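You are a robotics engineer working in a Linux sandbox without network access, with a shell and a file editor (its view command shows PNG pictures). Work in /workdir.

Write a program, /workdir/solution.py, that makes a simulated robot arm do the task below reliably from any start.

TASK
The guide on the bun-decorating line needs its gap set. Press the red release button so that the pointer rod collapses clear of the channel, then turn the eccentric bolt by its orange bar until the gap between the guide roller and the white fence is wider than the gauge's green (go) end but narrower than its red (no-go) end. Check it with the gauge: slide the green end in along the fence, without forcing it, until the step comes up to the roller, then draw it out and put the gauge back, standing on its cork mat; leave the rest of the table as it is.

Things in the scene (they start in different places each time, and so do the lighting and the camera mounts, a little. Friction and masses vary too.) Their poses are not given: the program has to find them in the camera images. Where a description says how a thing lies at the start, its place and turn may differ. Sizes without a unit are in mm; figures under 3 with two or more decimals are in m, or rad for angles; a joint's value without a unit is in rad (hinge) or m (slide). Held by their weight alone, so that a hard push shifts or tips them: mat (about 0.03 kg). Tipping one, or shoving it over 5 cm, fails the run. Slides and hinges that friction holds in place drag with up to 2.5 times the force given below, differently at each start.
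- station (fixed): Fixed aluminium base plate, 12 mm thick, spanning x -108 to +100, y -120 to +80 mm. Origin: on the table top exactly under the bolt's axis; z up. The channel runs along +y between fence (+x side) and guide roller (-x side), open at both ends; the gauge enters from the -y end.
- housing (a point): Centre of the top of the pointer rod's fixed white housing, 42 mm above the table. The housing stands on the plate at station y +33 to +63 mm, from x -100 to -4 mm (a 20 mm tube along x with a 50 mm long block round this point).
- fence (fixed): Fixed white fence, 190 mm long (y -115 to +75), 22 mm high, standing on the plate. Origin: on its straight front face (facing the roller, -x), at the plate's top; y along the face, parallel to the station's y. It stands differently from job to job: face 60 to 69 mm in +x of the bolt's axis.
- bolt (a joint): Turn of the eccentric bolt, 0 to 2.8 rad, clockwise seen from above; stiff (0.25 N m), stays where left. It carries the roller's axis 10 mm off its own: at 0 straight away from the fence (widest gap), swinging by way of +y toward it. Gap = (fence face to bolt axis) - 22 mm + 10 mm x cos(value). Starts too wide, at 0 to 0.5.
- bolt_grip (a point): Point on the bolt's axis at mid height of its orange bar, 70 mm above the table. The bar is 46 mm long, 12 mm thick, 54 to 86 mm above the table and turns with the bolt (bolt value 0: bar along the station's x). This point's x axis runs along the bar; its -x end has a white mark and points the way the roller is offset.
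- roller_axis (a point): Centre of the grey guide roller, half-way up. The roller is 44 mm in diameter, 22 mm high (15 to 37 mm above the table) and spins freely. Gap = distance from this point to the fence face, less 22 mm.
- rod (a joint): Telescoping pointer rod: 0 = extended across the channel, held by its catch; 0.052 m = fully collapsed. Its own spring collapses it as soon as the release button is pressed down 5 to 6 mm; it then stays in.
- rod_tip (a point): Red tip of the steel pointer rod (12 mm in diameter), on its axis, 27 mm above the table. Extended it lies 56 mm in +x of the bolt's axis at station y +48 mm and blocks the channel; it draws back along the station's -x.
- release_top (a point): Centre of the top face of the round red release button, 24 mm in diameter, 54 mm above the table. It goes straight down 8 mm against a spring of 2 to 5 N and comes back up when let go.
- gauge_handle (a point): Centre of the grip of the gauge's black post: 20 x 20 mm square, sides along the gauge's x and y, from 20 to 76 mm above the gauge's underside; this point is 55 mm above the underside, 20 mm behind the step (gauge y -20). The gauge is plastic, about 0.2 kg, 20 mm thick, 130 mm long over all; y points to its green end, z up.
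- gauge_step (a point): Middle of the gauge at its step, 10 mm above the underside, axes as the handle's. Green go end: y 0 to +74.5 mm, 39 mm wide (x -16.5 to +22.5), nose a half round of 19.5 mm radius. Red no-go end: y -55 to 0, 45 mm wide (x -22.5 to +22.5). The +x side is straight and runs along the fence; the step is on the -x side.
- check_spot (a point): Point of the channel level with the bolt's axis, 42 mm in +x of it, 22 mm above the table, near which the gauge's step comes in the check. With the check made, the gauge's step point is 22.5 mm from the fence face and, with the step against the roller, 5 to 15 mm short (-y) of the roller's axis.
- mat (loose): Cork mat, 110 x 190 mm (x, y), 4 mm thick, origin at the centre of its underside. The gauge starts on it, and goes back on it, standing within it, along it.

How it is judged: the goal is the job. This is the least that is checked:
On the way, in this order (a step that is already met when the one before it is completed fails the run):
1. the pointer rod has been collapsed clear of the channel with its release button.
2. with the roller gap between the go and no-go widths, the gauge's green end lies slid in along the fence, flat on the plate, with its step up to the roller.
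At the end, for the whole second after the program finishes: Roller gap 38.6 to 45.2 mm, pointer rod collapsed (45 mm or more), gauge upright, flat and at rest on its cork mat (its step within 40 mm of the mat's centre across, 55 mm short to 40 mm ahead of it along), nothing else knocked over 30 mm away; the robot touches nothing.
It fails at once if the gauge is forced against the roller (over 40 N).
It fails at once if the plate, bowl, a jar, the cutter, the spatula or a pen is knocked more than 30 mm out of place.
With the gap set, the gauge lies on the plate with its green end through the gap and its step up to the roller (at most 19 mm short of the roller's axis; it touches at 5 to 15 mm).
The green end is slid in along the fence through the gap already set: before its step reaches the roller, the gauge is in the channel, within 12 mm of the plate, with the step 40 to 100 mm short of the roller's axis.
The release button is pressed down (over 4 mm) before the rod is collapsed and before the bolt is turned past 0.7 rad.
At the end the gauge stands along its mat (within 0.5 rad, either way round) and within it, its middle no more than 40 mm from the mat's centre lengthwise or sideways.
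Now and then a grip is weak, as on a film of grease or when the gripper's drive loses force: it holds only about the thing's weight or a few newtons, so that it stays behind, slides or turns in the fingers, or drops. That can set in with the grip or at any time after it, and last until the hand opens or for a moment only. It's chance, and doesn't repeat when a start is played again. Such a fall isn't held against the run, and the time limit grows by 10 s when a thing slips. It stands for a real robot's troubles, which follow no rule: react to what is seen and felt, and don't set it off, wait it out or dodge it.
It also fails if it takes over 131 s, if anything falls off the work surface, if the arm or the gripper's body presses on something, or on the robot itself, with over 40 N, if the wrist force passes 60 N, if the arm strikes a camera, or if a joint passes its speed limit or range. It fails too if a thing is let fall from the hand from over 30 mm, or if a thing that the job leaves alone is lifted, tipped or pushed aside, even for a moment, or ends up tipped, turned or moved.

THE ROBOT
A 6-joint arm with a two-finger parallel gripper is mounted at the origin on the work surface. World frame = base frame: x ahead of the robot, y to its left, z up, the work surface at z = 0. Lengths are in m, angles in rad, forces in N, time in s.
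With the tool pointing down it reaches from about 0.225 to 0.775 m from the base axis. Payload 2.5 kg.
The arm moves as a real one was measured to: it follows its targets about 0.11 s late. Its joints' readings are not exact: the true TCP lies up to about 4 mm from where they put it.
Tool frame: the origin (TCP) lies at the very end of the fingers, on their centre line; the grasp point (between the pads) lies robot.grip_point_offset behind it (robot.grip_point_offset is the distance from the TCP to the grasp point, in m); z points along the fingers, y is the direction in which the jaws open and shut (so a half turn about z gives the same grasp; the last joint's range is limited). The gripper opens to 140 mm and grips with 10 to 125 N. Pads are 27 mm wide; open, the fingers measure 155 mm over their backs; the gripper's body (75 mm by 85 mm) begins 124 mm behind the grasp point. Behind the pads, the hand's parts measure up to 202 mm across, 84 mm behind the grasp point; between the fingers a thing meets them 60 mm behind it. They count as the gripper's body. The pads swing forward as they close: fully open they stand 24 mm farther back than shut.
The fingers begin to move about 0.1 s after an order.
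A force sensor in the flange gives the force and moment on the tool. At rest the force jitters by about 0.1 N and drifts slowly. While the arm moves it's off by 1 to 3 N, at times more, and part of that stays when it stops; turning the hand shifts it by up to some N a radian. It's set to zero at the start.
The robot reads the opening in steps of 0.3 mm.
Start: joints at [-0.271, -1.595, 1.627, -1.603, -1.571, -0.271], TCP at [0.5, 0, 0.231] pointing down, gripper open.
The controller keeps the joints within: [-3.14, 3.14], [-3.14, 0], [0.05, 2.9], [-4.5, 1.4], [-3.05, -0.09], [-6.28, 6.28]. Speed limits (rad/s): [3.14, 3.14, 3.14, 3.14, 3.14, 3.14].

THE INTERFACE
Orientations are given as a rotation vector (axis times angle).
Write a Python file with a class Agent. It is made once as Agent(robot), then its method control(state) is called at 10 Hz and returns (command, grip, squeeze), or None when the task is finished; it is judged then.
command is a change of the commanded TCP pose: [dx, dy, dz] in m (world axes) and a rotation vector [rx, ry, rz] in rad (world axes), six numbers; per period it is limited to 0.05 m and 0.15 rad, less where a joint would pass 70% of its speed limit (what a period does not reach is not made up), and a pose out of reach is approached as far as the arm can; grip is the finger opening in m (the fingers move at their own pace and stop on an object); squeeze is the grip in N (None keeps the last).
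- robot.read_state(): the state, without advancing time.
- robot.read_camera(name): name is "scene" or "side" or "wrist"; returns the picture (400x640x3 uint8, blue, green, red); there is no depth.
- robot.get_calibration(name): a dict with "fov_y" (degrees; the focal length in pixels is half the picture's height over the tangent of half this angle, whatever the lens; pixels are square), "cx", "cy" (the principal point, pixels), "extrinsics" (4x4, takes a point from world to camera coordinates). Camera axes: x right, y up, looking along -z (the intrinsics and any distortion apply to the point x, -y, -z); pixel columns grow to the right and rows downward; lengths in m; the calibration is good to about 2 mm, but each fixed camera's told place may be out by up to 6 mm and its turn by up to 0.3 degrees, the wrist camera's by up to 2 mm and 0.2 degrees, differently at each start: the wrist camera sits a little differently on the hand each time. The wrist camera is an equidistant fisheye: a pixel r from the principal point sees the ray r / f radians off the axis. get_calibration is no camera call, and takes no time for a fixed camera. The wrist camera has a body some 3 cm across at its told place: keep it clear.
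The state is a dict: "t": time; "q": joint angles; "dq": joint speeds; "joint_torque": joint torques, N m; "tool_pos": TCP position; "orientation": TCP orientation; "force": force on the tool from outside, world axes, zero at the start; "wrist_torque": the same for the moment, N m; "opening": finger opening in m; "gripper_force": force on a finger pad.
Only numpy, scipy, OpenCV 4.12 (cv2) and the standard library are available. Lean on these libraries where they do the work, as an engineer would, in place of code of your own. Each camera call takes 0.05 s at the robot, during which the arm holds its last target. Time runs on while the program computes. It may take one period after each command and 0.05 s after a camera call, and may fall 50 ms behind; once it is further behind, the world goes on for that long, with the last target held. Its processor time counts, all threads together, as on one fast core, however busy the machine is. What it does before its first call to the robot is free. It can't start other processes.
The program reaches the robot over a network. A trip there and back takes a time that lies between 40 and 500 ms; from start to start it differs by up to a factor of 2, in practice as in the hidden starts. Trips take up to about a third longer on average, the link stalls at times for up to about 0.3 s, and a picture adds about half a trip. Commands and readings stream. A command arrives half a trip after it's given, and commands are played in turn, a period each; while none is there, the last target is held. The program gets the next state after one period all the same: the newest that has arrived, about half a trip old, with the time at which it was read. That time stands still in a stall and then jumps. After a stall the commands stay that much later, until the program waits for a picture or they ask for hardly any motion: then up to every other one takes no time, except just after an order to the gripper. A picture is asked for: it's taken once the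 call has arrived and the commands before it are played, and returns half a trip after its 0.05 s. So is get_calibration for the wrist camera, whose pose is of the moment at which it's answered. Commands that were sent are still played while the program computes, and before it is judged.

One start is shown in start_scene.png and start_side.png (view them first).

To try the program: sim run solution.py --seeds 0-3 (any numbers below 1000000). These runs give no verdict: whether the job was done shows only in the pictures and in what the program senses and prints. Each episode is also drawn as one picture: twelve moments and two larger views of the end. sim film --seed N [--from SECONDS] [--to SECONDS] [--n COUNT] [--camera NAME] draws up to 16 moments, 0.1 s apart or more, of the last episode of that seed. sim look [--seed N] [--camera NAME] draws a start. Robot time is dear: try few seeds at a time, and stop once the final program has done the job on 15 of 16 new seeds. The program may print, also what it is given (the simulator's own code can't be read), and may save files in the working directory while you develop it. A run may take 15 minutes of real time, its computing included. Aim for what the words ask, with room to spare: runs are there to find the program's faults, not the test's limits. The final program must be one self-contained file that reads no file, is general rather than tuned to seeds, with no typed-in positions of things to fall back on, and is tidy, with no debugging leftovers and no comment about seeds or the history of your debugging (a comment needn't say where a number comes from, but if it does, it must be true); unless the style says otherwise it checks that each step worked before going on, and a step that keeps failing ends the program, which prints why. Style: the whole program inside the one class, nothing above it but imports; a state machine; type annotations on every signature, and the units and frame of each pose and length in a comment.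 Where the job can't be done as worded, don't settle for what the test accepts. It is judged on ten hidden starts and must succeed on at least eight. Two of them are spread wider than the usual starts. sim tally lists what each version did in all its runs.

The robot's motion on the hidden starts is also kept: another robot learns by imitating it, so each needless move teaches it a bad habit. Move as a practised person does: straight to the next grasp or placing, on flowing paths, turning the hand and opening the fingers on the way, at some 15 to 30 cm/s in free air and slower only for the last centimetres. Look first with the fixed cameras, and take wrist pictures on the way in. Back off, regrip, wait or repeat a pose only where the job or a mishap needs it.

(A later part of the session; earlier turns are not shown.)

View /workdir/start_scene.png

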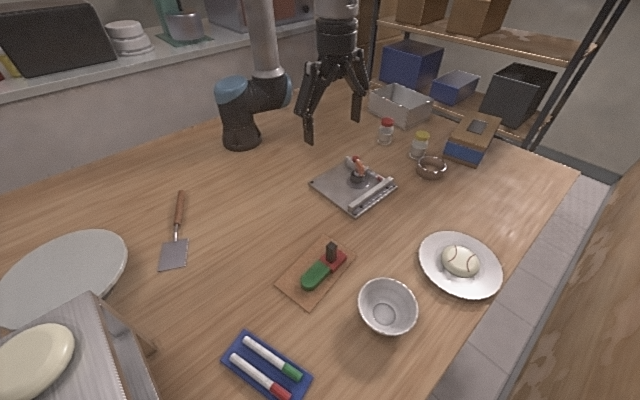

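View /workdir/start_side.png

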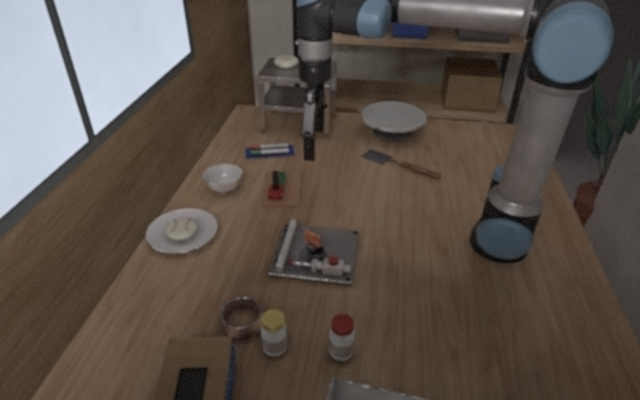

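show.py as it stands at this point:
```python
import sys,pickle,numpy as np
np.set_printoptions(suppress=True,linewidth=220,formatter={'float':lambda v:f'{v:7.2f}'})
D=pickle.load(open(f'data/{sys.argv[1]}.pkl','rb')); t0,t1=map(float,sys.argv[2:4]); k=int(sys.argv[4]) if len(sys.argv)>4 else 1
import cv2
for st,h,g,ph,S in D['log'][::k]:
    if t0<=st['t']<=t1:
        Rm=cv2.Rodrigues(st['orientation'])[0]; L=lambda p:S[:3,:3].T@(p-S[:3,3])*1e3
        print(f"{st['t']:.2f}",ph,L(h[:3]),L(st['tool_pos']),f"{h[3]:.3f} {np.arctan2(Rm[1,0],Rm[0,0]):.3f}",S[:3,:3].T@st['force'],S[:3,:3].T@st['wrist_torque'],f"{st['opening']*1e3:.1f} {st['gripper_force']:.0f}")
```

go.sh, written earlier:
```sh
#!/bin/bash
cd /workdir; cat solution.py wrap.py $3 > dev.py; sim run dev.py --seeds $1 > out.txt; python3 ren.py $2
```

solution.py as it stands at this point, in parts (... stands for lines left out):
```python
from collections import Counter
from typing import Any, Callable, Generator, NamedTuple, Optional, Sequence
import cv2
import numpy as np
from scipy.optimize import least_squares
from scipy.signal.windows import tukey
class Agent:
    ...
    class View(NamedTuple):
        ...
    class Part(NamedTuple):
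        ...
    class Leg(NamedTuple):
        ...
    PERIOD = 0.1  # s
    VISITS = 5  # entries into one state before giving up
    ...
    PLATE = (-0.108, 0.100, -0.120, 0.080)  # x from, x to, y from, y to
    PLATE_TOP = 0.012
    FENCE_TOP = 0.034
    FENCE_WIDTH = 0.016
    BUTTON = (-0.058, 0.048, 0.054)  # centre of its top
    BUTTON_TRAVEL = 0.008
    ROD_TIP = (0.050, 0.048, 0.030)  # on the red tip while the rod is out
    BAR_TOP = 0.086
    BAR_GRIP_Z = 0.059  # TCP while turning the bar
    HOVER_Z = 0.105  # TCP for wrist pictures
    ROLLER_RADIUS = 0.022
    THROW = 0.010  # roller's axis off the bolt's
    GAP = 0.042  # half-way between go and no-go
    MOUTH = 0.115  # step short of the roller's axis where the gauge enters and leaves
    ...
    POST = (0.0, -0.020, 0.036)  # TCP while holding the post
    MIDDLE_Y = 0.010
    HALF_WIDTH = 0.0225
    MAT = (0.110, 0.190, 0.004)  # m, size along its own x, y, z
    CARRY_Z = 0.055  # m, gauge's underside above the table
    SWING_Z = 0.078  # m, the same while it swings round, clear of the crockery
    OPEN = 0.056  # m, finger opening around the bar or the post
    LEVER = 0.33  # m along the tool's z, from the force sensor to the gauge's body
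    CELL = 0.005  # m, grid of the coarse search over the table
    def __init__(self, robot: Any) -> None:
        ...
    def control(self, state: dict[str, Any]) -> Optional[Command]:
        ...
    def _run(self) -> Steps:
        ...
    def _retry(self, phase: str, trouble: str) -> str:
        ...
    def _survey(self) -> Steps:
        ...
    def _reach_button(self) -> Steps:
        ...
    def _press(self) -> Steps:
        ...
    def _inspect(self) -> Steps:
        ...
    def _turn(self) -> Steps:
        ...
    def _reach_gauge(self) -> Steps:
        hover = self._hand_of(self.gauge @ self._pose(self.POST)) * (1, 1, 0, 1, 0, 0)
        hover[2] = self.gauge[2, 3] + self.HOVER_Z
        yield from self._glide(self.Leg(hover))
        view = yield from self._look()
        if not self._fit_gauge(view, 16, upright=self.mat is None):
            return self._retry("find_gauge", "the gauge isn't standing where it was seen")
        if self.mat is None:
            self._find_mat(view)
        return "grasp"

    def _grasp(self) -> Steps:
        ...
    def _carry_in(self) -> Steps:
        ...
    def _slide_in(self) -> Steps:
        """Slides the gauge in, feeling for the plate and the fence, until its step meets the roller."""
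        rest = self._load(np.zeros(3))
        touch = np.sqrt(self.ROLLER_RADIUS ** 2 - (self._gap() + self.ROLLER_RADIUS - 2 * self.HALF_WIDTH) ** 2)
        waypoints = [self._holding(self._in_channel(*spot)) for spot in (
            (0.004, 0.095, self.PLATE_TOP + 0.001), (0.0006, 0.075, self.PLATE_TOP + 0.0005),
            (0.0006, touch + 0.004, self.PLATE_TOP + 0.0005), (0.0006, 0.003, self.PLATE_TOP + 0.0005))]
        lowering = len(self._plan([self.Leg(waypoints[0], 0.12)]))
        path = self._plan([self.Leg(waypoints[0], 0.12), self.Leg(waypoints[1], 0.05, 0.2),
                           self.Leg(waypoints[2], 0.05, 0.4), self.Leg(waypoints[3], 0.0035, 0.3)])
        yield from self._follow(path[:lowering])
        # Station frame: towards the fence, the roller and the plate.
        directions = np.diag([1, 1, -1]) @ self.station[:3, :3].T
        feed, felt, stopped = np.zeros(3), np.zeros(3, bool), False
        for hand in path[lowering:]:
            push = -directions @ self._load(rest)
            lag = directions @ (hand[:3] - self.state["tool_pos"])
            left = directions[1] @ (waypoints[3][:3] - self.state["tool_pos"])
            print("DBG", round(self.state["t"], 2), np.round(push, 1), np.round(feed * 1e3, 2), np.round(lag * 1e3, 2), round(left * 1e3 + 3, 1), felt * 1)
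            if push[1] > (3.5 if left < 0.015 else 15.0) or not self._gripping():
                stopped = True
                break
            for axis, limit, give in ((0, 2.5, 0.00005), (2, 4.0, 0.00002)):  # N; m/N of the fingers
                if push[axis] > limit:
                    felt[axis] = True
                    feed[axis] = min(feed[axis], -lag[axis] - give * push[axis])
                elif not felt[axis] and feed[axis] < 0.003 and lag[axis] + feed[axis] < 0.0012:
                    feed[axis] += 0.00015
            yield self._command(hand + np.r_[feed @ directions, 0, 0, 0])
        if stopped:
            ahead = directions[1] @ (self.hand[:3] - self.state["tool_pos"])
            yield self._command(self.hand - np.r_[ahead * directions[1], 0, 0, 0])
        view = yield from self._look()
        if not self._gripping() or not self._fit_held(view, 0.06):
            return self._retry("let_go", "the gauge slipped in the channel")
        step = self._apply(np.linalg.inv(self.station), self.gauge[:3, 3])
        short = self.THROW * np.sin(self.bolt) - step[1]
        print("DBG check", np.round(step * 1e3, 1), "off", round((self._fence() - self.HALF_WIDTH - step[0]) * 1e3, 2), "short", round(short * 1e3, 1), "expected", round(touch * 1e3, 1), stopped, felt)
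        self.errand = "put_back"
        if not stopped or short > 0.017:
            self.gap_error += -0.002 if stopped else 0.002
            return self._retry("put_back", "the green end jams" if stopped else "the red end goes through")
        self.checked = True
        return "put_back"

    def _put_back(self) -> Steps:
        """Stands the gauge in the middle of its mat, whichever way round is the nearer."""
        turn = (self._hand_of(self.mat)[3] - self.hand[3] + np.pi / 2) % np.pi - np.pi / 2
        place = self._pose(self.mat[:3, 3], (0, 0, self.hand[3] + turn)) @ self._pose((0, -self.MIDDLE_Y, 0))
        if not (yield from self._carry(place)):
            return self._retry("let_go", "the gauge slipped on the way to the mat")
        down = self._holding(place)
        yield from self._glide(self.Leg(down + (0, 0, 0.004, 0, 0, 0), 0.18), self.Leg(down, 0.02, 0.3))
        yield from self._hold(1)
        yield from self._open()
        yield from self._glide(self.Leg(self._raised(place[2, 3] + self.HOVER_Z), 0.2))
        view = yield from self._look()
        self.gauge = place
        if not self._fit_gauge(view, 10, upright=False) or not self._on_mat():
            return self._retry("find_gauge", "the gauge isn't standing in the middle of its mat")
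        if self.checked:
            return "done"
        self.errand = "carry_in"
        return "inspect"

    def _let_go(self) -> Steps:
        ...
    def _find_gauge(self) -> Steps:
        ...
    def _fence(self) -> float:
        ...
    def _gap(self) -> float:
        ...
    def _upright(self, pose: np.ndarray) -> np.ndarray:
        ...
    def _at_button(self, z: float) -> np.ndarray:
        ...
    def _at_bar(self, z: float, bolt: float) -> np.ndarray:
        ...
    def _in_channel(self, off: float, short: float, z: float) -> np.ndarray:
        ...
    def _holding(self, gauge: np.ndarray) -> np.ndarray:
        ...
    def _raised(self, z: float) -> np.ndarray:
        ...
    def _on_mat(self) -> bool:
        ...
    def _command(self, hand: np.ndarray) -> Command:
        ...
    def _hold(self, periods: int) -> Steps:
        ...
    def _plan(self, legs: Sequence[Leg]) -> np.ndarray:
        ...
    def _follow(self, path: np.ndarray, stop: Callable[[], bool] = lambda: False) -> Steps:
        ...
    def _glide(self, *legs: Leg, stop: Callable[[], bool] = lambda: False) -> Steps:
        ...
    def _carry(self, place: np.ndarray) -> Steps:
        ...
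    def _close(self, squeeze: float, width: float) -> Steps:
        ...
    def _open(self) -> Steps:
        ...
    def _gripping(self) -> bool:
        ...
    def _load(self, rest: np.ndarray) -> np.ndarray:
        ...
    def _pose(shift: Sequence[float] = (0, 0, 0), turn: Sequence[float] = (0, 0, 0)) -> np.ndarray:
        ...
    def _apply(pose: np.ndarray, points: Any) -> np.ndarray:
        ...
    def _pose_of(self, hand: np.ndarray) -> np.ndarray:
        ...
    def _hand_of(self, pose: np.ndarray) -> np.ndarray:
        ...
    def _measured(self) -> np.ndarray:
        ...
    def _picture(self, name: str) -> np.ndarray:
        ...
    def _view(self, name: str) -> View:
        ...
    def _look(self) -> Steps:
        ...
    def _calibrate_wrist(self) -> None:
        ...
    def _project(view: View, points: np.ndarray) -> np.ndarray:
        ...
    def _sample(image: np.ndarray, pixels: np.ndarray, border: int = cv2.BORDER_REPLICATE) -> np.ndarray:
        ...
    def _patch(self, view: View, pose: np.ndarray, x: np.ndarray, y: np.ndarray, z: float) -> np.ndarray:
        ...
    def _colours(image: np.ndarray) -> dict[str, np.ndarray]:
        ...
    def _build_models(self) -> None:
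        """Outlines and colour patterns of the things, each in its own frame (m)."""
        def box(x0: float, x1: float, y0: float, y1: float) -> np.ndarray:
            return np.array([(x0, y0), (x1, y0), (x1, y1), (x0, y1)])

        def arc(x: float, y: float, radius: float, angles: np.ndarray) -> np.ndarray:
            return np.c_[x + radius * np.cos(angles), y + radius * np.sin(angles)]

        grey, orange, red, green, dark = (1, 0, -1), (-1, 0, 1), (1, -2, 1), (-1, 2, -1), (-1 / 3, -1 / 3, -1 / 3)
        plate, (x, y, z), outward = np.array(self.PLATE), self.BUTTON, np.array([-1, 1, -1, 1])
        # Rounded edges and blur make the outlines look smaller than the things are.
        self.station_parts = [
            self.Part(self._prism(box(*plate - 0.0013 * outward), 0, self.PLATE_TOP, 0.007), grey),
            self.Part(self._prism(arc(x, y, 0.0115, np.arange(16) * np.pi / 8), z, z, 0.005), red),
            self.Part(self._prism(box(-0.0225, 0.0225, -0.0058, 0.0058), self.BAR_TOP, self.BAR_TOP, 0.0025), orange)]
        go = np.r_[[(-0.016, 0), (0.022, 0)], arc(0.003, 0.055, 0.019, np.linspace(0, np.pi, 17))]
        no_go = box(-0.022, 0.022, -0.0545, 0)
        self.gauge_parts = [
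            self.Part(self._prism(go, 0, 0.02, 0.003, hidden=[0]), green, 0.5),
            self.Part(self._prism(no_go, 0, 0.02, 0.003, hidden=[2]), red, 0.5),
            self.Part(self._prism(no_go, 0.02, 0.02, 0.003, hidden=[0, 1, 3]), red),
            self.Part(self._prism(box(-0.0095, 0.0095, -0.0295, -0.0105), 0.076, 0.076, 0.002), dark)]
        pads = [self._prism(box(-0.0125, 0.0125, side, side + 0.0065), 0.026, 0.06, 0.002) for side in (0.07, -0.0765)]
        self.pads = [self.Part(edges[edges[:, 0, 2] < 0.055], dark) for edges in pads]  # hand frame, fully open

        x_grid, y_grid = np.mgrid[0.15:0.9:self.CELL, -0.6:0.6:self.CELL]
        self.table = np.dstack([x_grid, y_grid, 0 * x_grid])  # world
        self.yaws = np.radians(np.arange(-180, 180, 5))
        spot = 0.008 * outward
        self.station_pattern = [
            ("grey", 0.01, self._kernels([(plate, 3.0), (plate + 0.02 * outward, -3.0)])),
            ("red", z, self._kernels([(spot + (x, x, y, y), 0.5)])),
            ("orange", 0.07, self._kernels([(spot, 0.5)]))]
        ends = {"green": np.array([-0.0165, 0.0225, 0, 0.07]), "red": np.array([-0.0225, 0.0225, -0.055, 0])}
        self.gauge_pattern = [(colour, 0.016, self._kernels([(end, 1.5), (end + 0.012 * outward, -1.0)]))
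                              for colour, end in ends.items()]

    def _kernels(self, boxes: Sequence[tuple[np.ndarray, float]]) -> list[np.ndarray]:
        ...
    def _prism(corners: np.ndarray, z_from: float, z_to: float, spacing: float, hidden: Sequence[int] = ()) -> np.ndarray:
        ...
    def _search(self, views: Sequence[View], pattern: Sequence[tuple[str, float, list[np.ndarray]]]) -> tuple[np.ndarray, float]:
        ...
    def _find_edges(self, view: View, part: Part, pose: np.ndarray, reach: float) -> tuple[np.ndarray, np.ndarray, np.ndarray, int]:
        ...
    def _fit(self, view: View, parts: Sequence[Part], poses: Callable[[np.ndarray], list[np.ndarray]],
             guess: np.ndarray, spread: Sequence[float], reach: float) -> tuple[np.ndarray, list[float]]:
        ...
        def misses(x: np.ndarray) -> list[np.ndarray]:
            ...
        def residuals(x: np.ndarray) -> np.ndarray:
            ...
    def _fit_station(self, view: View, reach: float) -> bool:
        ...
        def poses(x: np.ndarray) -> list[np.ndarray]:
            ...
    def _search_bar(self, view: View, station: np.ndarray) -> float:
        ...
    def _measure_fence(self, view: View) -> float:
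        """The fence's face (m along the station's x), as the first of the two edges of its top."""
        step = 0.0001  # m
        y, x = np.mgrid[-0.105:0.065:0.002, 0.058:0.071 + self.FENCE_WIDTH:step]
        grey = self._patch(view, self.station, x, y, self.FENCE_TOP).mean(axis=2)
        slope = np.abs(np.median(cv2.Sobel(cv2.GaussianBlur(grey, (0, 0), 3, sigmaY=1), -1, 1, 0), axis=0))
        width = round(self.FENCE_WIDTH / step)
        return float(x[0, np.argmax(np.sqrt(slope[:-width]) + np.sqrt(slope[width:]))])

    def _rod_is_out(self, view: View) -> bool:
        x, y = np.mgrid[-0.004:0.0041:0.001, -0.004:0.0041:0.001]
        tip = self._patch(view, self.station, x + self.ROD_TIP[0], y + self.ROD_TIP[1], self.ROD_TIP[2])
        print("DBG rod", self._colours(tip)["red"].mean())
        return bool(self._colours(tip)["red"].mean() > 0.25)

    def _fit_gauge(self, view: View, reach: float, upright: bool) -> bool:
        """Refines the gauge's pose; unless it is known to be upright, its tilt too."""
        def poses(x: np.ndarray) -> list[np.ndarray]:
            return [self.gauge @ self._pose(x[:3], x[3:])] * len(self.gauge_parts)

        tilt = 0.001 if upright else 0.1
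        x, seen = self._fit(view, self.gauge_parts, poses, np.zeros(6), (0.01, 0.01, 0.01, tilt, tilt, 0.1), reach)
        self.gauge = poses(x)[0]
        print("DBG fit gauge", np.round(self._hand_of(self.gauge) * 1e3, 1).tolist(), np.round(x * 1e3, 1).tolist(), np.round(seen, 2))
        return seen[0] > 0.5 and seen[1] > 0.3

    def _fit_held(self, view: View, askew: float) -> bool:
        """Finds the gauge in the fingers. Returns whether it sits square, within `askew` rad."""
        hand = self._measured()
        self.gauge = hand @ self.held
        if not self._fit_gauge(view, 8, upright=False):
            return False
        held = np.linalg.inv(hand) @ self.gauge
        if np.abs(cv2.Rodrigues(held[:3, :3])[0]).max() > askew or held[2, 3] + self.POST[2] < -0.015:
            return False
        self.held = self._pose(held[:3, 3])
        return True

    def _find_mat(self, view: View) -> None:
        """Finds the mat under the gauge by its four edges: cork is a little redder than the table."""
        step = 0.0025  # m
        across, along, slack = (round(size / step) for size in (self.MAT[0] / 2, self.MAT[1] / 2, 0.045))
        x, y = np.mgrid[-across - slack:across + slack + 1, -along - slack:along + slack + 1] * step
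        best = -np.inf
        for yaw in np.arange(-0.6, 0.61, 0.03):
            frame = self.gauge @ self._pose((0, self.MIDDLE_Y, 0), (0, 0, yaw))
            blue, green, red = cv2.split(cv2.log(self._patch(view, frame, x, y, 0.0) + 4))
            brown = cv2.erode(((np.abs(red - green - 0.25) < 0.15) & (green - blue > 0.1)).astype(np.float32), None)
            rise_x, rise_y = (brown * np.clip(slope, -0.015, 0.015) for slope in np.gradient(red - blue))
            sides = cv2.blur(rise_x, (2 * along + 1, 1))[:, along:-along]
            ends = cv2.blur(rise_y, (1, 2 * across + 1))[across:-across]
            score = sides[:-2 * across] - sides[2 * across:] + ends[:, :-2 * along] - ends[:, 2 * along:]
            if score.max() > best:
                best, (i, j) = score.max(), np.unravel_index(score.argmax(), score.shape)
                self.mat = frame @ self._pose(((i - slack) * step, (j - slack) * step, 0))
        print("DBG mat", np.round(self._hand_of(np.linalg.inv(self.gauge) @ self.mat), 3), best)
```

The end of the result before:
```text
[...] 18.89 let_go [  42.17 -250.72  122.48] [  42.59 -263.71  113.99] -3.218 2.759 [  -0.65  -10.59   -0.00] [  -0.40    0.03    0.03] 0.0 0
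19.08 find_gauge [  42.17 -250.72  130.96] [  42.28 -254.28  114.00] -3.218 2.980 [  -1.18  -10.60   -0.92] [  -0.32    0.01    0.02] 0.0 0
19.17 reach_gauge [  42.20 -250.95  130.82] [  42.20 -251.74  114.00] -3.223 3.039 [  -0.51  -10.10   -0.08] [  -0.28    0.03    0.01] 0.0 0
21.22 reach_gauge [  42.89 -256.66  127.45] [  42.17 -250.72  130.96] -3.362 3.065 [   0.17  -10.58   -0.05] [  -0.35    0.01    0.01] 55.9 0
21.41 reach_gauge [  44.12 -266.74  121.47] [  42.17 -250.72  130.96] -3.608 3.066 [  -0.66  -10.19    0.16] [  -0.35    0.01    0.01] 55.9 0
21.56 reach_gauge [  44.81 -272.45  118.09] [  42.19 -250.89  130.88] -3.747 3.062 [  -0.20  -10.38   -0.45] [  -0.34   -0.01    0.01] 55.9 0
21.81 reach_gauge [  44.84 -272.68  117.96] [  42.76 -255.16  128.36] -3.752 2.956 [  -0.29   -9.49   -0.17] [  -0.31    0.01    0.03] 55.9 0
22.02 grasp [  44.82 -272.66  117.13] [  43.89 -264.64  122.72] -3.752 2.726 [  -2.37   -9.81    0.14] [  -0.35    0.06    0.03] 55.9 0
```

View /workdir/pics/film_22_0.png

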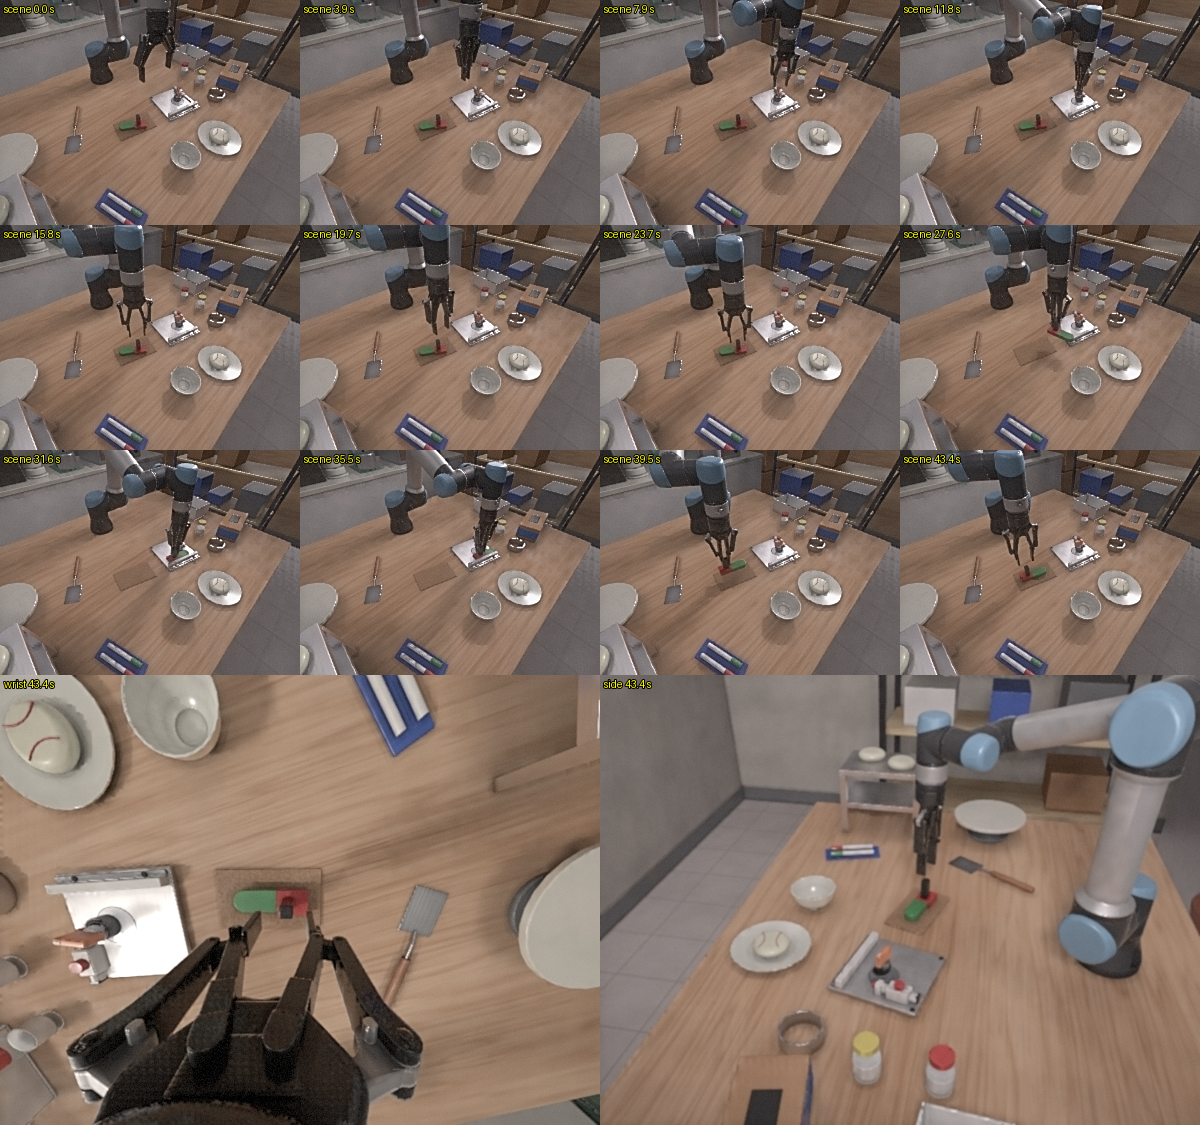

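```bash
cd /workdir; python3 - <<'E'
s=open('solution.py').read()
def rep(a,b):
    global s
    assert s.count(a)==1,(a,s.count(a)); s=s.replace(a,b)
rep("plate - 0.0013 * outward","plate - 0.00095 * outward")
rep("""        return float(x[0, np.argmax(np.sqrt(slope[:-width]) + np.sqrt(slope[width:]))])""",
"""        bloom = 0.0005  # m by which the white top looks to reach past the face
        return float(x[0, np.argmax(np.sqrt(slope[:-width]) + np.sqrt(slope[width:]))]) + bloom""")
rep("""            if push[1] > (3.5 if left < 0.015 else 15.0) or not self._gripping():""",
"""            drag = 0.5 * np.maximum(push[[0, 2]], 0).sum()
            if push[1] - drag > (1.5 if left < 0.015 else 8.0) or not self._gripping():""")
rep("feed[axis] += 0.00015","feed[axis] += 0.00012")
rep("""            print("DBG", round(self.state["t"], 2), np.round(push, 1), np.round(feed * 1e3, 2), np.round(lag * 1e3, 2), round(left * 1e3 + 3, 1), felt * 1)
""","""            self.D.setdefault("slide", []).append(np.r_[self.state["t"], push, feed * 1e3, lag * 1e3, left * 1e3 + 3, felt])  # DBG
""")
rep("""    def _fit_gauge(self, view: View, reach: float, upright: bool) -> bool:
        \"\"\"Refines the gauge's pose; unless it is known to be upright, its tilt too.\"\"\"""",
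"""    def _fit_gauge(self, view: View, reach: float, turns: Sequence[float]) -> bool:
        \"\"\"Refines the gauge's pose, which may be out by about `turns` (rad, about its own axes).\"\"\"""")
rep("""        tilt = 0.001 if upright else 0.1
""","")
rep("(0.01, 0.01, 0.01, tilt, tilt, 0.1)","(0.01, 0.01, 0.01, *turns)")
rep("""        if not self._fit_gauge(view, 16, upright=self.mat is None):""","""        tilt = 0.001 if self.mat is None else 0.1
        if not self._fit_gauge(view, 16, (tilt, tilt, 0.1)):""")
rep("self._fit_gauge(view, 10, upright=False)","self._fit_gauge(view, 10, (0.05, 0.05, 0.1))")
rep("self._fit_gauge(view, 8, upright=False)","self._fit_gauge(view, 8, (0.005, 0.1, 0.01))")
rep("""        self.held = self._pose(held[:3, 3])
""","""        top = np.array([0, 0, 0.02])  # its outline is what was seen
        self.held = self._pose(self._apply(held, top) - top)
""")
rep("""        print("DBG mat",""","""        self.mat[2, 3] = (self.gauge[2, 3] + self.station[2, 3] + self.MAT[2]) / 2
        print("DBG mat",""")
rep("down = self._holding(place)\n","down = self._holding(place) + (0, 0, 0.0005, 0, 0, 0)\n")
open('solution.py','w').write(s)
E
cat > sl.py <<'E'
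import sys,pickle,numpy as np
np.set_printoptions(suppress=True,linewidth=220,formatter={'float':lambda v:f'{v:5.1f}'})
for n in sys.argv[1:]:
    D=pickle.load(open(f'data/{n}.pkl','rb')); S=np.array(D.get('slide',[]))
    if not len(S): continue
    def onset(ax,thr,cond=True):
        i=np.where((S[:,1+ax]>thr)&cond)[0]
        return (round(-S[i[0],7+ax],2),round(S[i[0],10])) if len(i) else None
    pk=[max(abs(l[0]['force'][2]-D['log'][0][0]['force'][2]) for l in D['log'] if l[3]==ph) for ph in ('press','inspect','turn','put_back')]
    print(n,'fence(feed,left)',onset(0,1.0,S[:,10]<75),'plate',onset(2,3),'peak',S[:,1:4].max(0),'stop at',round(S[-1,10],1),'n',len(S),'fz',np.round(pk,1))
    if len(sys.argv)==2: print(S)
E
./go.sh 4-7 c | cut -c1-170; python3 sl.py c_4 c_5 c_6 c_7
```

```text
seed 4: ran (30.93 s, 0.8 s of it while the program computed)
  peaks (forces smoothed over 0.04 s; joint_speed as a share of its limit): {'wrist_N': 10.48, 'joint_speed': 0.54}
  printed:
    DBG scores 1.2501499652862549 1.5977466106414795
    DBG wrist [ 0.32  0.09 -1.49] [1.   0.96]
    DBG fit station [517.3, 179.4, -2.0, -203.5, 465.4] [0.92 0.75 0.91]
    DBG fit station [517.5, 178.0, -1.1, -204.4, 498.5] [0.77 0.81 0.95]
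    DBG rod 0.0
    DBG gap 0.052033070285811944 0.4984867895932324 [0.0653, 0.06520000000000001]
    DBG turned to 1.6961241579629622
    DBG fit station [516.9, 177.9, -2.1, -203.7, 1683.3] [0.7  0.62 1.  ]
    DBG rod 0.0
    DBG gap 0.04217721483478899 1.6833120975876652 [0.0653, 0.06520000000000001, 0.0654]
    DBG fit gauge [458.7, -120.4, 4.0, -42.3, 0.6, 0.4] [3.7, -0.4, -0.0, 0.5, 0.4, -42.3] [1.   0.69 1.   0.75]
    DBG mat [ 0.003  0.003 -0.001  0.03   0.    -0.   ] 0.04114488
    DBG fit gauge [532.2, 67.9, 51.0, -200.0, -0.7, 19.1] [-0.5, 0.4, -1.7, -4.4, 18.0, 3.7] [0.72 0.56 0.36 0.67]
    DBG fit gauge [559.0, 169.2, 10.0, -201.2, -1.8, 12.6] [0.1, -0.3, 0.0, -3.8, 12.2, 2.7] [0.72 0.56 0.36 0.56]
    DBG check [42.9 -0.  12.1] off -0.11 short 10.0 expected 10.8 True [ True False  True]
    DBG fit gauge [460.7, -127.8, 53.1, -10.1, -8.9, 18.1] [-0.5, 0.1, 0.3, -9.3, 17.5, 2.2] [0.72 0.56 0.43 0.64]
    DBG fit gauge [460.5, -127.9, 3.4, -17.4, 11.0, 18.2] [-0.9, 0.1, 0.5, 10.7, 18.3, -5.1] [0.87 0.66 1.   0.97]
    DBG on mat [-0.8  0.1  0.6] 0.005 0.9998
    Done: gap set to 42.2 mm and checked, gauge back on its mat.
    FILE fe132f
seed 5: ran (30.91 s, 0.83 s of it while the program computed)
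  peaks (forces smoothed over 0.04 s; joint_speed as a share of its limit): {'wrist_N': 12.05, 'joint_speed': 0.46}
  printed:
    DBG scores 1.2440648078918457 1.6500965356826782
    DBG wrist [ 1.56 -0.33 -0.35] [0.98 0.91]
    DBG fit station [418.9, 249.0, -1.2, -106.2, 169.0] [0.87 0.69 0.89]
    DBG fit station [419.5, 248.2, -2.2, -105.6, 183.7] [0.71 0.81 0.95]
    DBG rod 0.0
    DBG gap 0.0492317282153983 0.18370946463677384 [0.061500000000000006, 0.0613]
    DBG turned to 1.3077741238864284
    DBG fit station [419.0, 247.6, -1.1, -109.5, 1337.0] [0.53 0.   0.91]
    DBG rod 0.013798965
    DBG gap 0.04161685019767724 1.3369868501213844 [0.061500000000000006, 0.0613, 0.0613]
    DBG fit gauge [454.1, -198.9, 3.6, -42.9, 0.5, 0.5] [-5.9, 1.1, -0.4, 0.5, 0.5, -42.9] [0.87 0.56 1.   1.  ]
    DBG mat [ 0.003 -0.003 -0.    -0.12   0.    -0.   ] 0.04667083
    DBG fit gauge [440.0, 139.8, 52.0, -111.2, 5.0, 13.3] [-1.0, 0.4, -1.7, 3.6, 13.3, -1.9] [0.72 0.53 0.36 0.75]
    DBG fit gauge [456.9, 241.8, 10.3, -108.1, -3.0, 13.5] [-0.1, -0.3, 0.3, -4.2, 12.7, 1.2] [0.72 0.53 0.36 0.72]
    DBG check [38.3 -1.6 11.4] off 0.5 short 11.4 expected 11.7 True [ True False  True]
    DBG fit gauge [455.6, -211.8, 53.4, -159.3, -7.1, 12.8] [-0.2, 0.0, -0.3, -9.3, 11.1, 3.7] [0.72 0.53 0.36 0.61]
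    DBG fit gauge [454.8, -211.6, 2.5, -177.8, 13.7, 15.4] [-1.1, 0.1, -0.7, 10.9, 17.5, -14.8] [0.87 0.59 1.   1.  ]
    DBG on mat [-0.9  0.1 -0.6] 0.015 0.9998
    Done: gap set to 41.6 mm and checked, gauge back on its mat.
    FILE 70f204
seed 6: ran (43.47 s, 1.52 s of it while the program computed)
  peaks (forces smoothed over 0.04 s; joint_speed as a share of its limit): {'wrist_N': 12.08, 'joint_speed': 0.5}
  printed:
    DBG scores 1.0924488306045532 1.5937418937683105
    DBG wrist [ 0.1  -0.55  1.81] [1. 1.]
    DBG fit station [630.1, 24.7, -3.0, -57.3, 16.5] [0.91 0.81 1.  ]
    DBG fit station [630.3, 23.8, -2.3, -59.6, 27.7] [0.68 0.56 1.  ]
    DBG rod 0.0
    DBG gap 0.05639616121828192 0.027709302940747377 [0.0684, 0.0684]
    DBG turned to 2.0263950001907194
    DBG fit station [630.7, 23.2, -2.1, -57.1, 2014.6] [0.67 0.88 0.64]
    DBG rod 0.0
    DBG gap 0.042105828588423176 2.0146436112028776 [0.0684, 0.0684, 0.0679]
    DBG fit gauge [433.6, -189.7, 4.2, 311.9, 0.4, 0.7] [-1.2, 0.7, 0.2, 0.6, 0.5, -37.2] [0.94 0.69 1.   0.83]
    DBG mat [ 0.014 -0.001 -0.001 -0.09  -0.     0.   ] 0.05332783
    17.3 s, carry_in: the gauge slipped on the way to the channel; going to let_go.
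    DBG found [ 0.435 -0.19   0.     0.349 -0.     0.   ] 1.289985179901123
    DBG fit gauge [432.2, -189.1, 3.0, 309.7, 10.1, 25.8] [-2.4, 1.8, -9.0, 17.9, 21.2, -39.4] [1.   0.78 1.   0.89]
    23.4 s, carry_in: the gauge slipped on the way to the channel; going to let_go.
    DBG found [ 0.435 -0.185  0.     0.436 -0.     0.   ] 1.2883787155151367
    DBG fit gauge [432.2, -188.9, 3.4, 309.5, 6.7, 26.7] [-4.2, -2.4, -8.6, 15.9, 22.5, -126.9] [1.   0.62 1.   0.94]
    DBG fit gauge [665.0, -84.1, 51.6, -54.5, -2.0, 16.2] [-0.3, 0.7, -0.9, -3.1, 15.3, 2.6] [0.75 0.56 0.43 0.58]
    DBG fit gauge [676.1, 19.5, 9.2, -51.7, -6.7, 10.5] [-0.1, -0.3, -0.3, -7.0, 10.2, 5.5] [0.75 0.53 0.43 0.67]
    DBG check [45.5 -1.1 11.3] off 0.4 short 10.2 expected 10.9 True [ True False  True]
    DBG fit gauge [448.9, -196.5, 53.2, 226.9, -11.4, 15.3] [-0.6, -0.1, 0.4, -8.2, 17.1, 5.1] [0.72 0.56 0.43 0.69]
    DBG fit gauge [448.3, -196.3, 2.7, 216.5, 17.0, 29.2] [-1.2, 0.4, -0.3, 22.9, 24.8, -5.3] [0.9  0.66 1.   0.92]
    DBG on mat [-1.2  0.4 -0.1] 0.006 0.9995
    Done: gap set to 42.1 mm and checked, gauge back on its mat.
    FILE 38c380
seed 7: ran (30.22 s, 0.78 s of it while the program computed)
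  peaks (forces smoothed over 0.04 s; joint_speed as a share of its limit): {'wrist_N': 9.06, 'joint_speed': 0.49}
  printed:
    DBG scores 1.1854431629180908 1.64216148853302
    DBG wrist [-0.08  0.41  0.78] [1. 1.]
    DBG fit station [523.0, 152.9, -2.3, -132.5, 475.7] [0.91 0.75 0.91]
    DBG fit station [523.4, 151.7, -1.5, -131.1, 492.5] [0.77 0.94 1.  ]
    DBG rod 0.0
    DBG gap 0.0494615566112547 0.4924955093655043 [0.0627, 0.0626]
    DBG turned to 1.435382864328342
    DBG fit station [522.9, 151.7, -2.1, -131.3, 1427.5] [0.8  0.   0.91]
    DBG rod 0.0
    DBG gap 0.0421279713351589 1.4275093888405892 [0.0627, 0.0626, 0.0628]
    DBG fit gauge [512.7, -242.5, 3.9, -93.3, 0.5, 0.5] [-2.3, -2.5, -0.1, 0.5, 0.5, -93.3] [1.   0.62 1.   0.86]
    DBG mat [ 0.007  0.01  -0.001 -0.03   0.    -0.   ] 0.03491673
    DBG fit gauge [542.6, 43.8, 50.1, -128.1, -8.8, 19.0] [-1.3, 0.7, -2.5, -11.2, 17.0, 3.2] [0.72 0.56 0.36 0.67]
    DBG fit gauge [562.5, 145.8, 9.7, -133.1, -6.4, 15.1] [-0.1, -0.7, 0.2, -7.9, 14.1, -1.7] [0.72 0.56 0.36 0.5 ]
    DBG check [40.  -0.7 11.9] off 0.19 short 10.6 expected 10.9 True [ True False  True]
    DBG fit gauge [519.1, -243.2, 52.7, -123.8, -7.1, 22.8] [-0.6, -0.0, 0.1, -10.2, 21.2, -0.5] [0.72 0.56 0.36 0.56]
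    DBG fit gauge [518.2, -242.9, 1.7, -145.6, 22.3, 22.8] [-1.7, 0.3, -1.2, 19.1, 25.5, -22.3] [0.87 0.66 1.   0.97]
    DBG on mat [-1.5  0.3 -1. ] 0.022 0.9995
    Done: gap set to 42.1 mm and checked, gauge back on its mat.
    FILE 187cc9
seed 4 drawn, picture: /workdir/pics/film_26_4.png
seed 5 drawn, picture: /workdir/pics/film_26_5.png
seed 6 drawn, picture: /workdir/pics/film_26_6.png
seed 7 drawn, picture: /workdir/pics/film_26_7.png
4 run

c_4 fence(feed,left) (np.float64(0.53), 42) plate (np.float64(0.43), 57) peak [  4.6   3.7  11.0] stop at 9.4 n 39 fz [  4.0   5.3   6.1   4.1]
c_5 fence(feed,left) (np.float64(0.24), 40) plate (np.float64(1.36), 30) peak [  6.5   5.1  12.2] stop at 11.0 n 36 fz [  5.6   5.6   7.7   3.7]
c_6 fence(feed,left) (np.float64(0.36), 37) plate (np.float64(1.01), 41) peak [  6.7   3.5   9.6] stop at 9.7 n 38 fz [  5.0   5.1  10.9   4.6]
c_7 fence(feed,left) (np.float64(0.35), 45) plate (np.float64(0.79), 45) peak [  4.1   2.9  10.2] stop at 9.7 n 38 fz [  4.0   4.9  15.7   5.0]
```

```bash
cd /workdir; python3 show.py c_6 15.6 17.6 | cut -c1-150; python3 show.py c_6 21.6 23.6 | cut -c1-150; python3 show.py c_6 27.6 30 | cut -c1-150;  python3 show.py c_7 7.5 12 2| cut -c1-150
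```

```text
15.60 grasp [-177.33 -242.50   42.94] [-175.38 -242.61  101.16] 0.312 0.344 [  -1.07    0.35   -0.11] [   0.00    0.04   -0.05] 55.9 0
15.72 grasp [-177.35 -242.50   42.25] [-175.86 -242.63   84.61] 0.312 0.335 [  -1.19    1.28    0.75] [   0.03    0.04   -0.06] 55.9 0
15.82 grasp [-177.35 -242.50   42.25] [-176.45 -242.55   68.87] 0.312 0.326 [  -0.38   -0.53   -0.79] [  -0.01    0.01   -0.01] 55.9 0
15.85 grasp [-177.35 -242.50   42.25] [-176.64 -242.49   65.30] 0.312 0.324 [  -0.78   -0.43   -0.76] [   0.02    0.05   -0.04] 55.9 0
15.94 grasp [-177.35 -242.50   42.25] [-177.03 -242.47   53.82] 0.312 0.318 [  -2.45   -0.30   -0.32] [  -0.02    0.05   -0.05] 55.9 0
16.12 grasp [-177.35 -242.50   42.25] [-177.45 -242.41   43.37] 0.312 0.313 [  -1.89    0.03    0.87] [  -0.02    0.06   -0.06] 55.9 0
16.23 grasp [-177.35 -242.50   42.25] [-177.39 -242.46   42.46] 0.312 0.312 [  -2.14   -0.21    0.63] [  -0.02    0.06   -0.06] 55.9 0
16.32 grasp [-177.35 -242.50   42.25] [-177.37 -242.48   42.27] 0.312 0.312 [  -1.49    0.05    0.57] [  -0.03    0.05   -0.06] 40.0 0
16.41 carry_in [-177.35 -242.50   44.12] [-177.26 -242.59   42.34] 0.312 0.312 [  -0.65   -0.67    4.50] [   0.20    0.02   -0.04] 19.3 25
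16.52 carry_in [-177.35 -242.50   56.88] [-177.23 -242.61   42.40] 0.312 0.312 [  -0.76   -0.79    2.77] [   0.00    0.03   -0.05] 19.3 25
16.62 carry_in [-177.35 -242.50   76.38] [-177.21 -242.57   42.39] 0.312 0.312 [  -0.51   -0.50    2.02] [   0.06   -0.09   -0.06] 19.3 25
16.72 carry_in [-176.30 -241.94   89.14] [-177.20 -242.57   42.39] 0.310 0.312 [  -0.55   -0.58    2.36] [   0.07   -0.08   -0.06] 19.3 25
16.81 carry_in [-167.97 -237.50   91.00] [-177.27 -242.52   42.45] 0.296 0.312 [  -0.71   -0.26    0.19] [   0.06   -0.11   -0.07] 19.3 22
16.93 carry_in [-150.05 -227.93   91.00] [-177.63 -242.29   44.88] 0.266 0.312 [  -0.92   -0.46   -2.12] [  -0.05   -0.01   -0.05] 19.3 18
17.02 carry_in [-126.78 -215.50   91.00] [-177.64 -242.32   54.27] 0.226 0.312 [  -2.03   -1.89   -2.87] [  -0.08   -0.01   -0.03] 19.3 14
17.05 carry_in [-103.36 -203.00   91.00] [-177.57 -242.37   59.41] 0.187 0.312 [  -1.49   -1.05   -2.09] [  -0.03   -0.00   -0.03] 19.3 13
17.21 carry_in [ -91.65 -196.74   91.00] [-175.92 -242.07   83.88] 0.167 0.310 [  -3.16   -0.45    1.35] [  -0.05    0.14   -0.04] 4.7 0
17.31 let_go [ -91.65 -196.74   91.00] [-169.64 -238.80   89.78] 0.167 0.299 [  -3.31    0.01    0.61] [  -0.07    0.26   -0.05] 0.0 0
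17.40 let_go [ -91.65 -196.74   91.00] [-156.72 -231.91   91.02] 0.167 0.276 [  -3.15    1.10    0.01] [  -0.07    0.22   -0.05] 0.0 0
17.50 let_go [ -91.65 -196.74   91.00] [-136.24 -221.07   91.25] 0.167 0.242 [   0.30    1.27   -0.05] [  -0.02    0.08   -0.04] 0.0 0
21.63 grasp [-177.95 -242.33   41.57] [-175.44 -242.62  107.27] 0.310 0.343 [  -0.62   -0.06    1.20] [  -0.01    0.02   -0.02] 55.9 0
21.73 grasp [-177.97 -242.33   40.73] [-175.92 -242.61   92.81] 0.310 0.336 [  -2.07    0.38    1.94] [  -0.04    0.04   -0.06] 55.9 0
21.84 grasp [-177.97 -242.33   40.73] [-176.63 -242.52   74.19] 0.310 0.327 [  -0.77    0.61    0.58] [  -0.00   -0.00   -0.05] 55.9 0
21.88 grasp [-177.97 -242.33   40.73] [-177.07 -242.35   67.73] 0.310 0.323 [  -1.29    0.09    0.47] [   0.02    0.07   -0.07] 55.9 0
22.01 grasp [-177.97 -242.33   40.73] [-177.67 -242.30   51.41] 0.310 0.315 [  -1.05    0.77   -0.44] [  -0.00    0.03   -0.03] 55.9 0
22.14 grasp [-177.97 -242.33   40.73] [-178.08 -242.22   42.41] 0.310 0.311 [  -1.48   -0.00    0.16] [  -0.02    0.05   -0.05] 55.9 0
22.23 grasp [-177.97 -242.33   40.73] [-178.07 -242.26   40.96] 0.310 0.310 [  -2.02    0.44    0.81] [  -0.03    0.05   -0.06] 55.3 0
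22.29 grasp [-177.97 -242.33   40.73] [-178.02 -242.29   40.77] 0.310 0.310 [  -1.62    0.36    0.59] [  -0.02    0.05   -0.06] 42.0 0
22.39 carry_in [-177.97 -242.33   41.85] [-177.92 -242.45   40.82] 0.310 0.310 [  -2.76   -2.14    3.63] [  -0.06    0.36   -0.03] 19.3 25
22.52 carry_in [-177.97 -242.33   50.23] [-177.89 -242.48   40.88] 0.310 0.310 [  -1.82   -0.84    2.63] [  -0.06    0.17   -0.02] 19.3 25
22.62 carry_in [-177.97 -242.33   65.86] [-177.89 -242.47   40.87] 0.310 0.310 [  -1.36   -0.70    2.48] [  -0.05    0.14   -0.04] 19.3 25
22.72 carry_in [-177.97 -242.33   81.50] [-177.89 -242.47   40.87] 0.310 0.310 [  -2.05   -0.34    2.44] [  -0.06    0.13   -0.05] 19.3 25
22.83 carry_in [-176.92 -241.77   89.88] [-178.00 -242.35   41.05] 0.308 0.310 [  -1.51    0.67   -0.70] [   0.06    0.10   -0.06] 19.3 18
22.94 carry_in [-168.56 -237.33   91.00] [-178.23 -242.17   44.06] 0.294 0.310 [  -2.05   -0.10   -2.10] [  -0.09    0.01   -0.06] 19.3 17
23.03 carry_in [-150.57 -227.76   91.00] [-178.23 -242.18   52.54] 0.264 0.310 [  -1.22   -0.98   -1.64] [  -0.06    0.01   -0.05] 19.3 14
23.12 carry_in [-127.23 -215.36   91.00] [-178.03 -242.30   65.69] 0.225 0.310 [  -1.85    0.63   -2.14] [   0.19    0.10   -0.05] 19.3 12
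23.23 carry_in [-103.75 -202.87   91.00] [-177.55 -242.23   80.73] 0.185 0.309 [  -0.59    0.15    1.20] [   0.10    0.04   -0.05] 14.6 0
23.31 carry_in [ -92.02 -196.63   91.00] [-175.92 -241.60   87.41] 0.166 0.306 [  -2.87   -0.45    0.16] [  -0.07    0.16   -0.05] 0.0 0
23.44 let_go [ -92.02 -196.63   91.00] [-165.92 -236.22   90.81] 0.166 0.289 [  -3.37   -0.91   -0.55] [  -0.10    0.22   -0.04] 0.0 0
23.54 let_go [ -92.02 -196.63   91.00] [-149.26 -227.51   91.20] 0.166 0.261 [  -2.20   -1.23    0.95] [  -0.04    0.15   -0.04] 0.0 0
27.68 grasp [-177.89 -241.93   41.97] [-174.17 -237.42  110.99] 0.311 0.423 [  -1.03   -0.04    0.88] [   0.01    0.04   -0.08] 55.9 0
27.77 grasp [-177.94 -241.98   41.13] [-174.71 -238.22   99.52] 0.309 0.404 [  -1.50   -0.77    1.51] [  -0.02    0.06   -0.07] 55.9 0
27.90 grasp [-177.94 -241.98   41.13] [-175.83 -239.58   78.74] 0.309 0.371 [  -1.60   -0.77    0.93] [  -0.02    0.04   -0.04] 55.9 0
27.93 grasp [-177.94 -241.98   41.13] [-176.15 -239.95   72.95] 0.309 0.361 [  -0.93   -1.20   -0.22] [  -0.02    0.03   -0.05] 55.9 0
28.11 grasp [-177.94 -241.98   41.13] [-177.71 -241.36   48.60] 0.309 0.322 [  -1.87    1.11   -0.30] [  -0.01    0.06   -0.05] 55.9 0
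28.21 grasp [-177.94 -241.98   41.13] [-178.02 -241.75   42.81] 0.309 0.313 [  -0.71    0.37    0.03] [  -0.02    0.05   -0.04] 55.9 0
28.32 grasp [-177.94 -241.98   41.13] [-178.01 -241.91   41.28] 0.309 0.310 [  -0.92    0.45    0.08] [   0.02    0.03   -0.06] 51.9 0
28.42 grasp [-177.94 -241.98   41.13] [-177.96 -241.97   41.13] 0.309 0.310 [  -1.21    0.91    0.28] [   0.01    0.03   -0.05] 27.5 0
28.50 carry_in [-177.94 -241.98   43.03] [-177.84 -242.11   41.27] 0.309 0.309 [  -0.88   -0.15    2.21] [  -0.06    0.09   -0.01] 19.3 25
28.62 carry_in [-177.94 -241.98   56.09] [-177.84 -242.12   41.28] 0.309 0.309 [  -0.93   -0.13    2.00] [  -0.01    0.12   -0.01] 19.3 25
28.72 carry_in [-177.94 -241.98   76.04] [-177.84 -242.12   41.27] 0.309 0.309 [  -0.95   -0.26    2.09] [   0.00    0.12   -0.02] 19.3 25
28.80 carry_in [-176.89 -241.43   89.10] [-177.84 -242.12   41.28] 0.308 0.309 [  -0.93    0.02    2.14] [  -0.00    0.12   -0.01] 19.3 25
28.88 carry_in [-168.53 -236.99   91.00] [-177.90 -242.08   41.34] 0.294 0.309 [  -1.04   -0.12    0.05] [  -0.08    0.01   -0.04] 19.3 25
29.02 carry_in [-150.55 -227.46   91.00] [-178.39 -241.67   44.91] 0.264 0.309 [  -1.57    0.49   -4.83] [  -0.04    0.04   -0.03] 19.3 25
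29.12 carry_in [-127.22 -215.09   91.00] [-178.32 -241.73   57.14] 0.224 0.309 [  -1.22    0.54   -4.84] [  -0.07    0.03   -0.03] 19.3 25
29.20 carry_in [-103.74 -202.65   91.00] [-177.82 -241.87   71.69] 0.185 0.309 [  -1.48    0.73   -2.94] [  -0.08    0.03   -0.05] 19.3 25
29.32 carry_in [ -80.26 -190.20   91.00] [-175.14 -240.85   86.52] 0.146 0.305 [  -2.39    0.74   -1.84] [  -0.13    0.17   -0.06] 19.3 25
29.42 carry_in [ -56.78 -177.75   91.00] [-166.41 -236.13   90.26] 0.107 0.289 [  -4.07   -0.74   -1.65] [  -0.19    0.31   -0.08] 19.3 25
29.51 carry_in [ -33.30 -165.30   91.00] [-152.91 -228.90   90.87] 0.067 0.267 [  -3.32   -0.30   -0.91] [  -0.19    0.32   -0.02] 19.3 25
29.62 carry_in [  -9.82 -152.86   91.00] [-131.03 -217.43   91.01] 0.028 0.230 [  -1.16   -1.11   -3.30] [  -0.10    0.09   -0.04] 19.3 25
29.69 carry_in [  13.51 -140.49   91.00] [-113.82 -208.33   91.01] -0.011 0.202 [  -1.36   -1.32   -3.47] [  -0.11    0.03   -0.02] 19.3 25
29.79 carry_in [  31.49 -130.96   91.00] [ -90.44 -195.92   90.98] -0.041 0.163 [  -1.46   -0.60   -3.24] [  -0.06    0.05   -0.06] 19.3 25
29.88 carry_in [  39.85 -126.53   91.00] [ -70.88 -185.54   90.97] -0.055 0.130 [  -1.00    0.71   -3.34] [  -0.07    0.01   -0.04] 19.3 25
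7.52 turn [  -0.01    0.03   60.01] [  -0.50    1.14  103.79] -0.623 -0.608 [   0.19   -0.92    0.41] [  -0.04   -0.01   -0.02] 55.9 0
7.70 turn [   0.00    0.00   59.00] [  -0.08    0.97   94.41] -0.624 -0.612 [   0.32   -0.42    1.71] [  -0.02   -0.02   -0.01] 55.9 0
7.92 turn [   0.00    0.00   59.00] [  -0.22    0.19   67.67] -0.624 -0.621 [  -0.11   -0.97   -0.05] [  -0.04    0.00   -0.02] 55.9 0
8.12 turn [   0.00    0.00   59.00] [  -0.12   -0.02   59.21] -0.624 -0.623 [   0.24   -1.05    0.02] [  -0.05   -0.01   -0.02] 55.9 0
8.33 turn [   0.00    0.00   59.00] [   0.02   -0.03   59.04] -0.628 -0.624 [  -3.96   -2.38   15.67] [  -0.42    1.79   -0.32] 9.8 53
8.51 turn [   0.00    0.00   59.00] [   0.03   -0.03   59.30] -0.747 -0.624 [  -2.08   -2.12    5.99] [  -0.33    0.96   -0.22] 8.8 80
8.71 turn [   0.00    0.00   59.00] [   0.03   -0.03   59.30] -0.946 -0.624 [  -1.96   -2.14    5.66] [  -0.34    0.96   -0.14] 8.8 80
8.93 turn [   0.00    0.00   59.00] [   0.03   -0.02   59.30] -1.145 -0.677 [  -2.14   -2.07    6.00] [  -0.40    0.91    0.34] 8.8 80
9.11 turn [   0.00    0.00   59.00] [   0.05    0.00   59.30] -1.344 -0.822 [  -2.13   -1.76    4.48] [  -0.36    0.82    0.33] 8.8 80
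9.29 turn [   0.00    0.00   59.00] [   0.08    0.02   59.30] -1.523 -1.002 [  -1.87   -2.57    4.99] [  -0.31    0.70    0.33] 8.8 80
9.52 turn [   0.00    0.00   59.00] [   0.12    0.04   59.30] -1.566 -1.226 [  -2.03   -2.56    5.32] [  -0.26    0.54    0.32] 8.8 80
9.65 turn [   0.00    0.00   59.00] [   0.14    0.05   59.30] -1.566 -1.359 [  -1.69   -2.37    5.51] [  -0.26    0.44    0.32] 8.8 80
9.93 turn [   0.00    0.00   59.00] [   0.17    0.05   59.30] -1.566 -1.551 [  -0.46   -2.90    4.60] [  -0.23    0.31    0.30] 8.8 80
10.12 inspect [   0.00    0.00   72.80] [   0.18    0.05   59.30] -1.566 -1.565 [  -0.84   -1.97    4.86] [  -0.22    0.32    0.31] 8.8 80
10.30 inspect [   0.00    0.00  103.24] [  -0.00   -0.00   58.99] -1.566 -1.566 [  -0.18   -2.49    0.28] [  -0.06    0.01   -0.02] 47.8 0
10.53 inspect [   0.00    0.00  105.00] [  -0.28   -0.07   62.05] -1.566 -1.567 [  -0.37   -3.16   -1.21] [  -0.07    0.02   -0.03] 55.9 0
10.71 reach_gauge [   0.61   -1.15  105.63] [   0.57    0.07   86.71] -1.562 -1.567 [  -2.33   -2.49    0.71] [  -0.06    0.01   -0.03] 55.9 0
11.37 reach_gauge [   3.98  -31.42  106.04] [   0.47    0.06  105.61] -1.446 -1.567 [  -0.05   -2.18   -0.26] [  -0.05    0.00   -0.02] 55.9 0
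11.63 reach_gauge [   9.90  -84.61  106.76] [   0.52   -0.46  105.61] -1.242 -1.564 [   0.19   -2.56    0.22] [  -0.06   -0.01   -0.04] 55.9 0
11.84 reach_gauge [  15.84 -137.92  107.48] [   0.82   -3.07  105.67] -1.038 -1.553 [  -0.42   -1.81   -0.38] [   0.08    0.04   -0.04] 55.9 0
```

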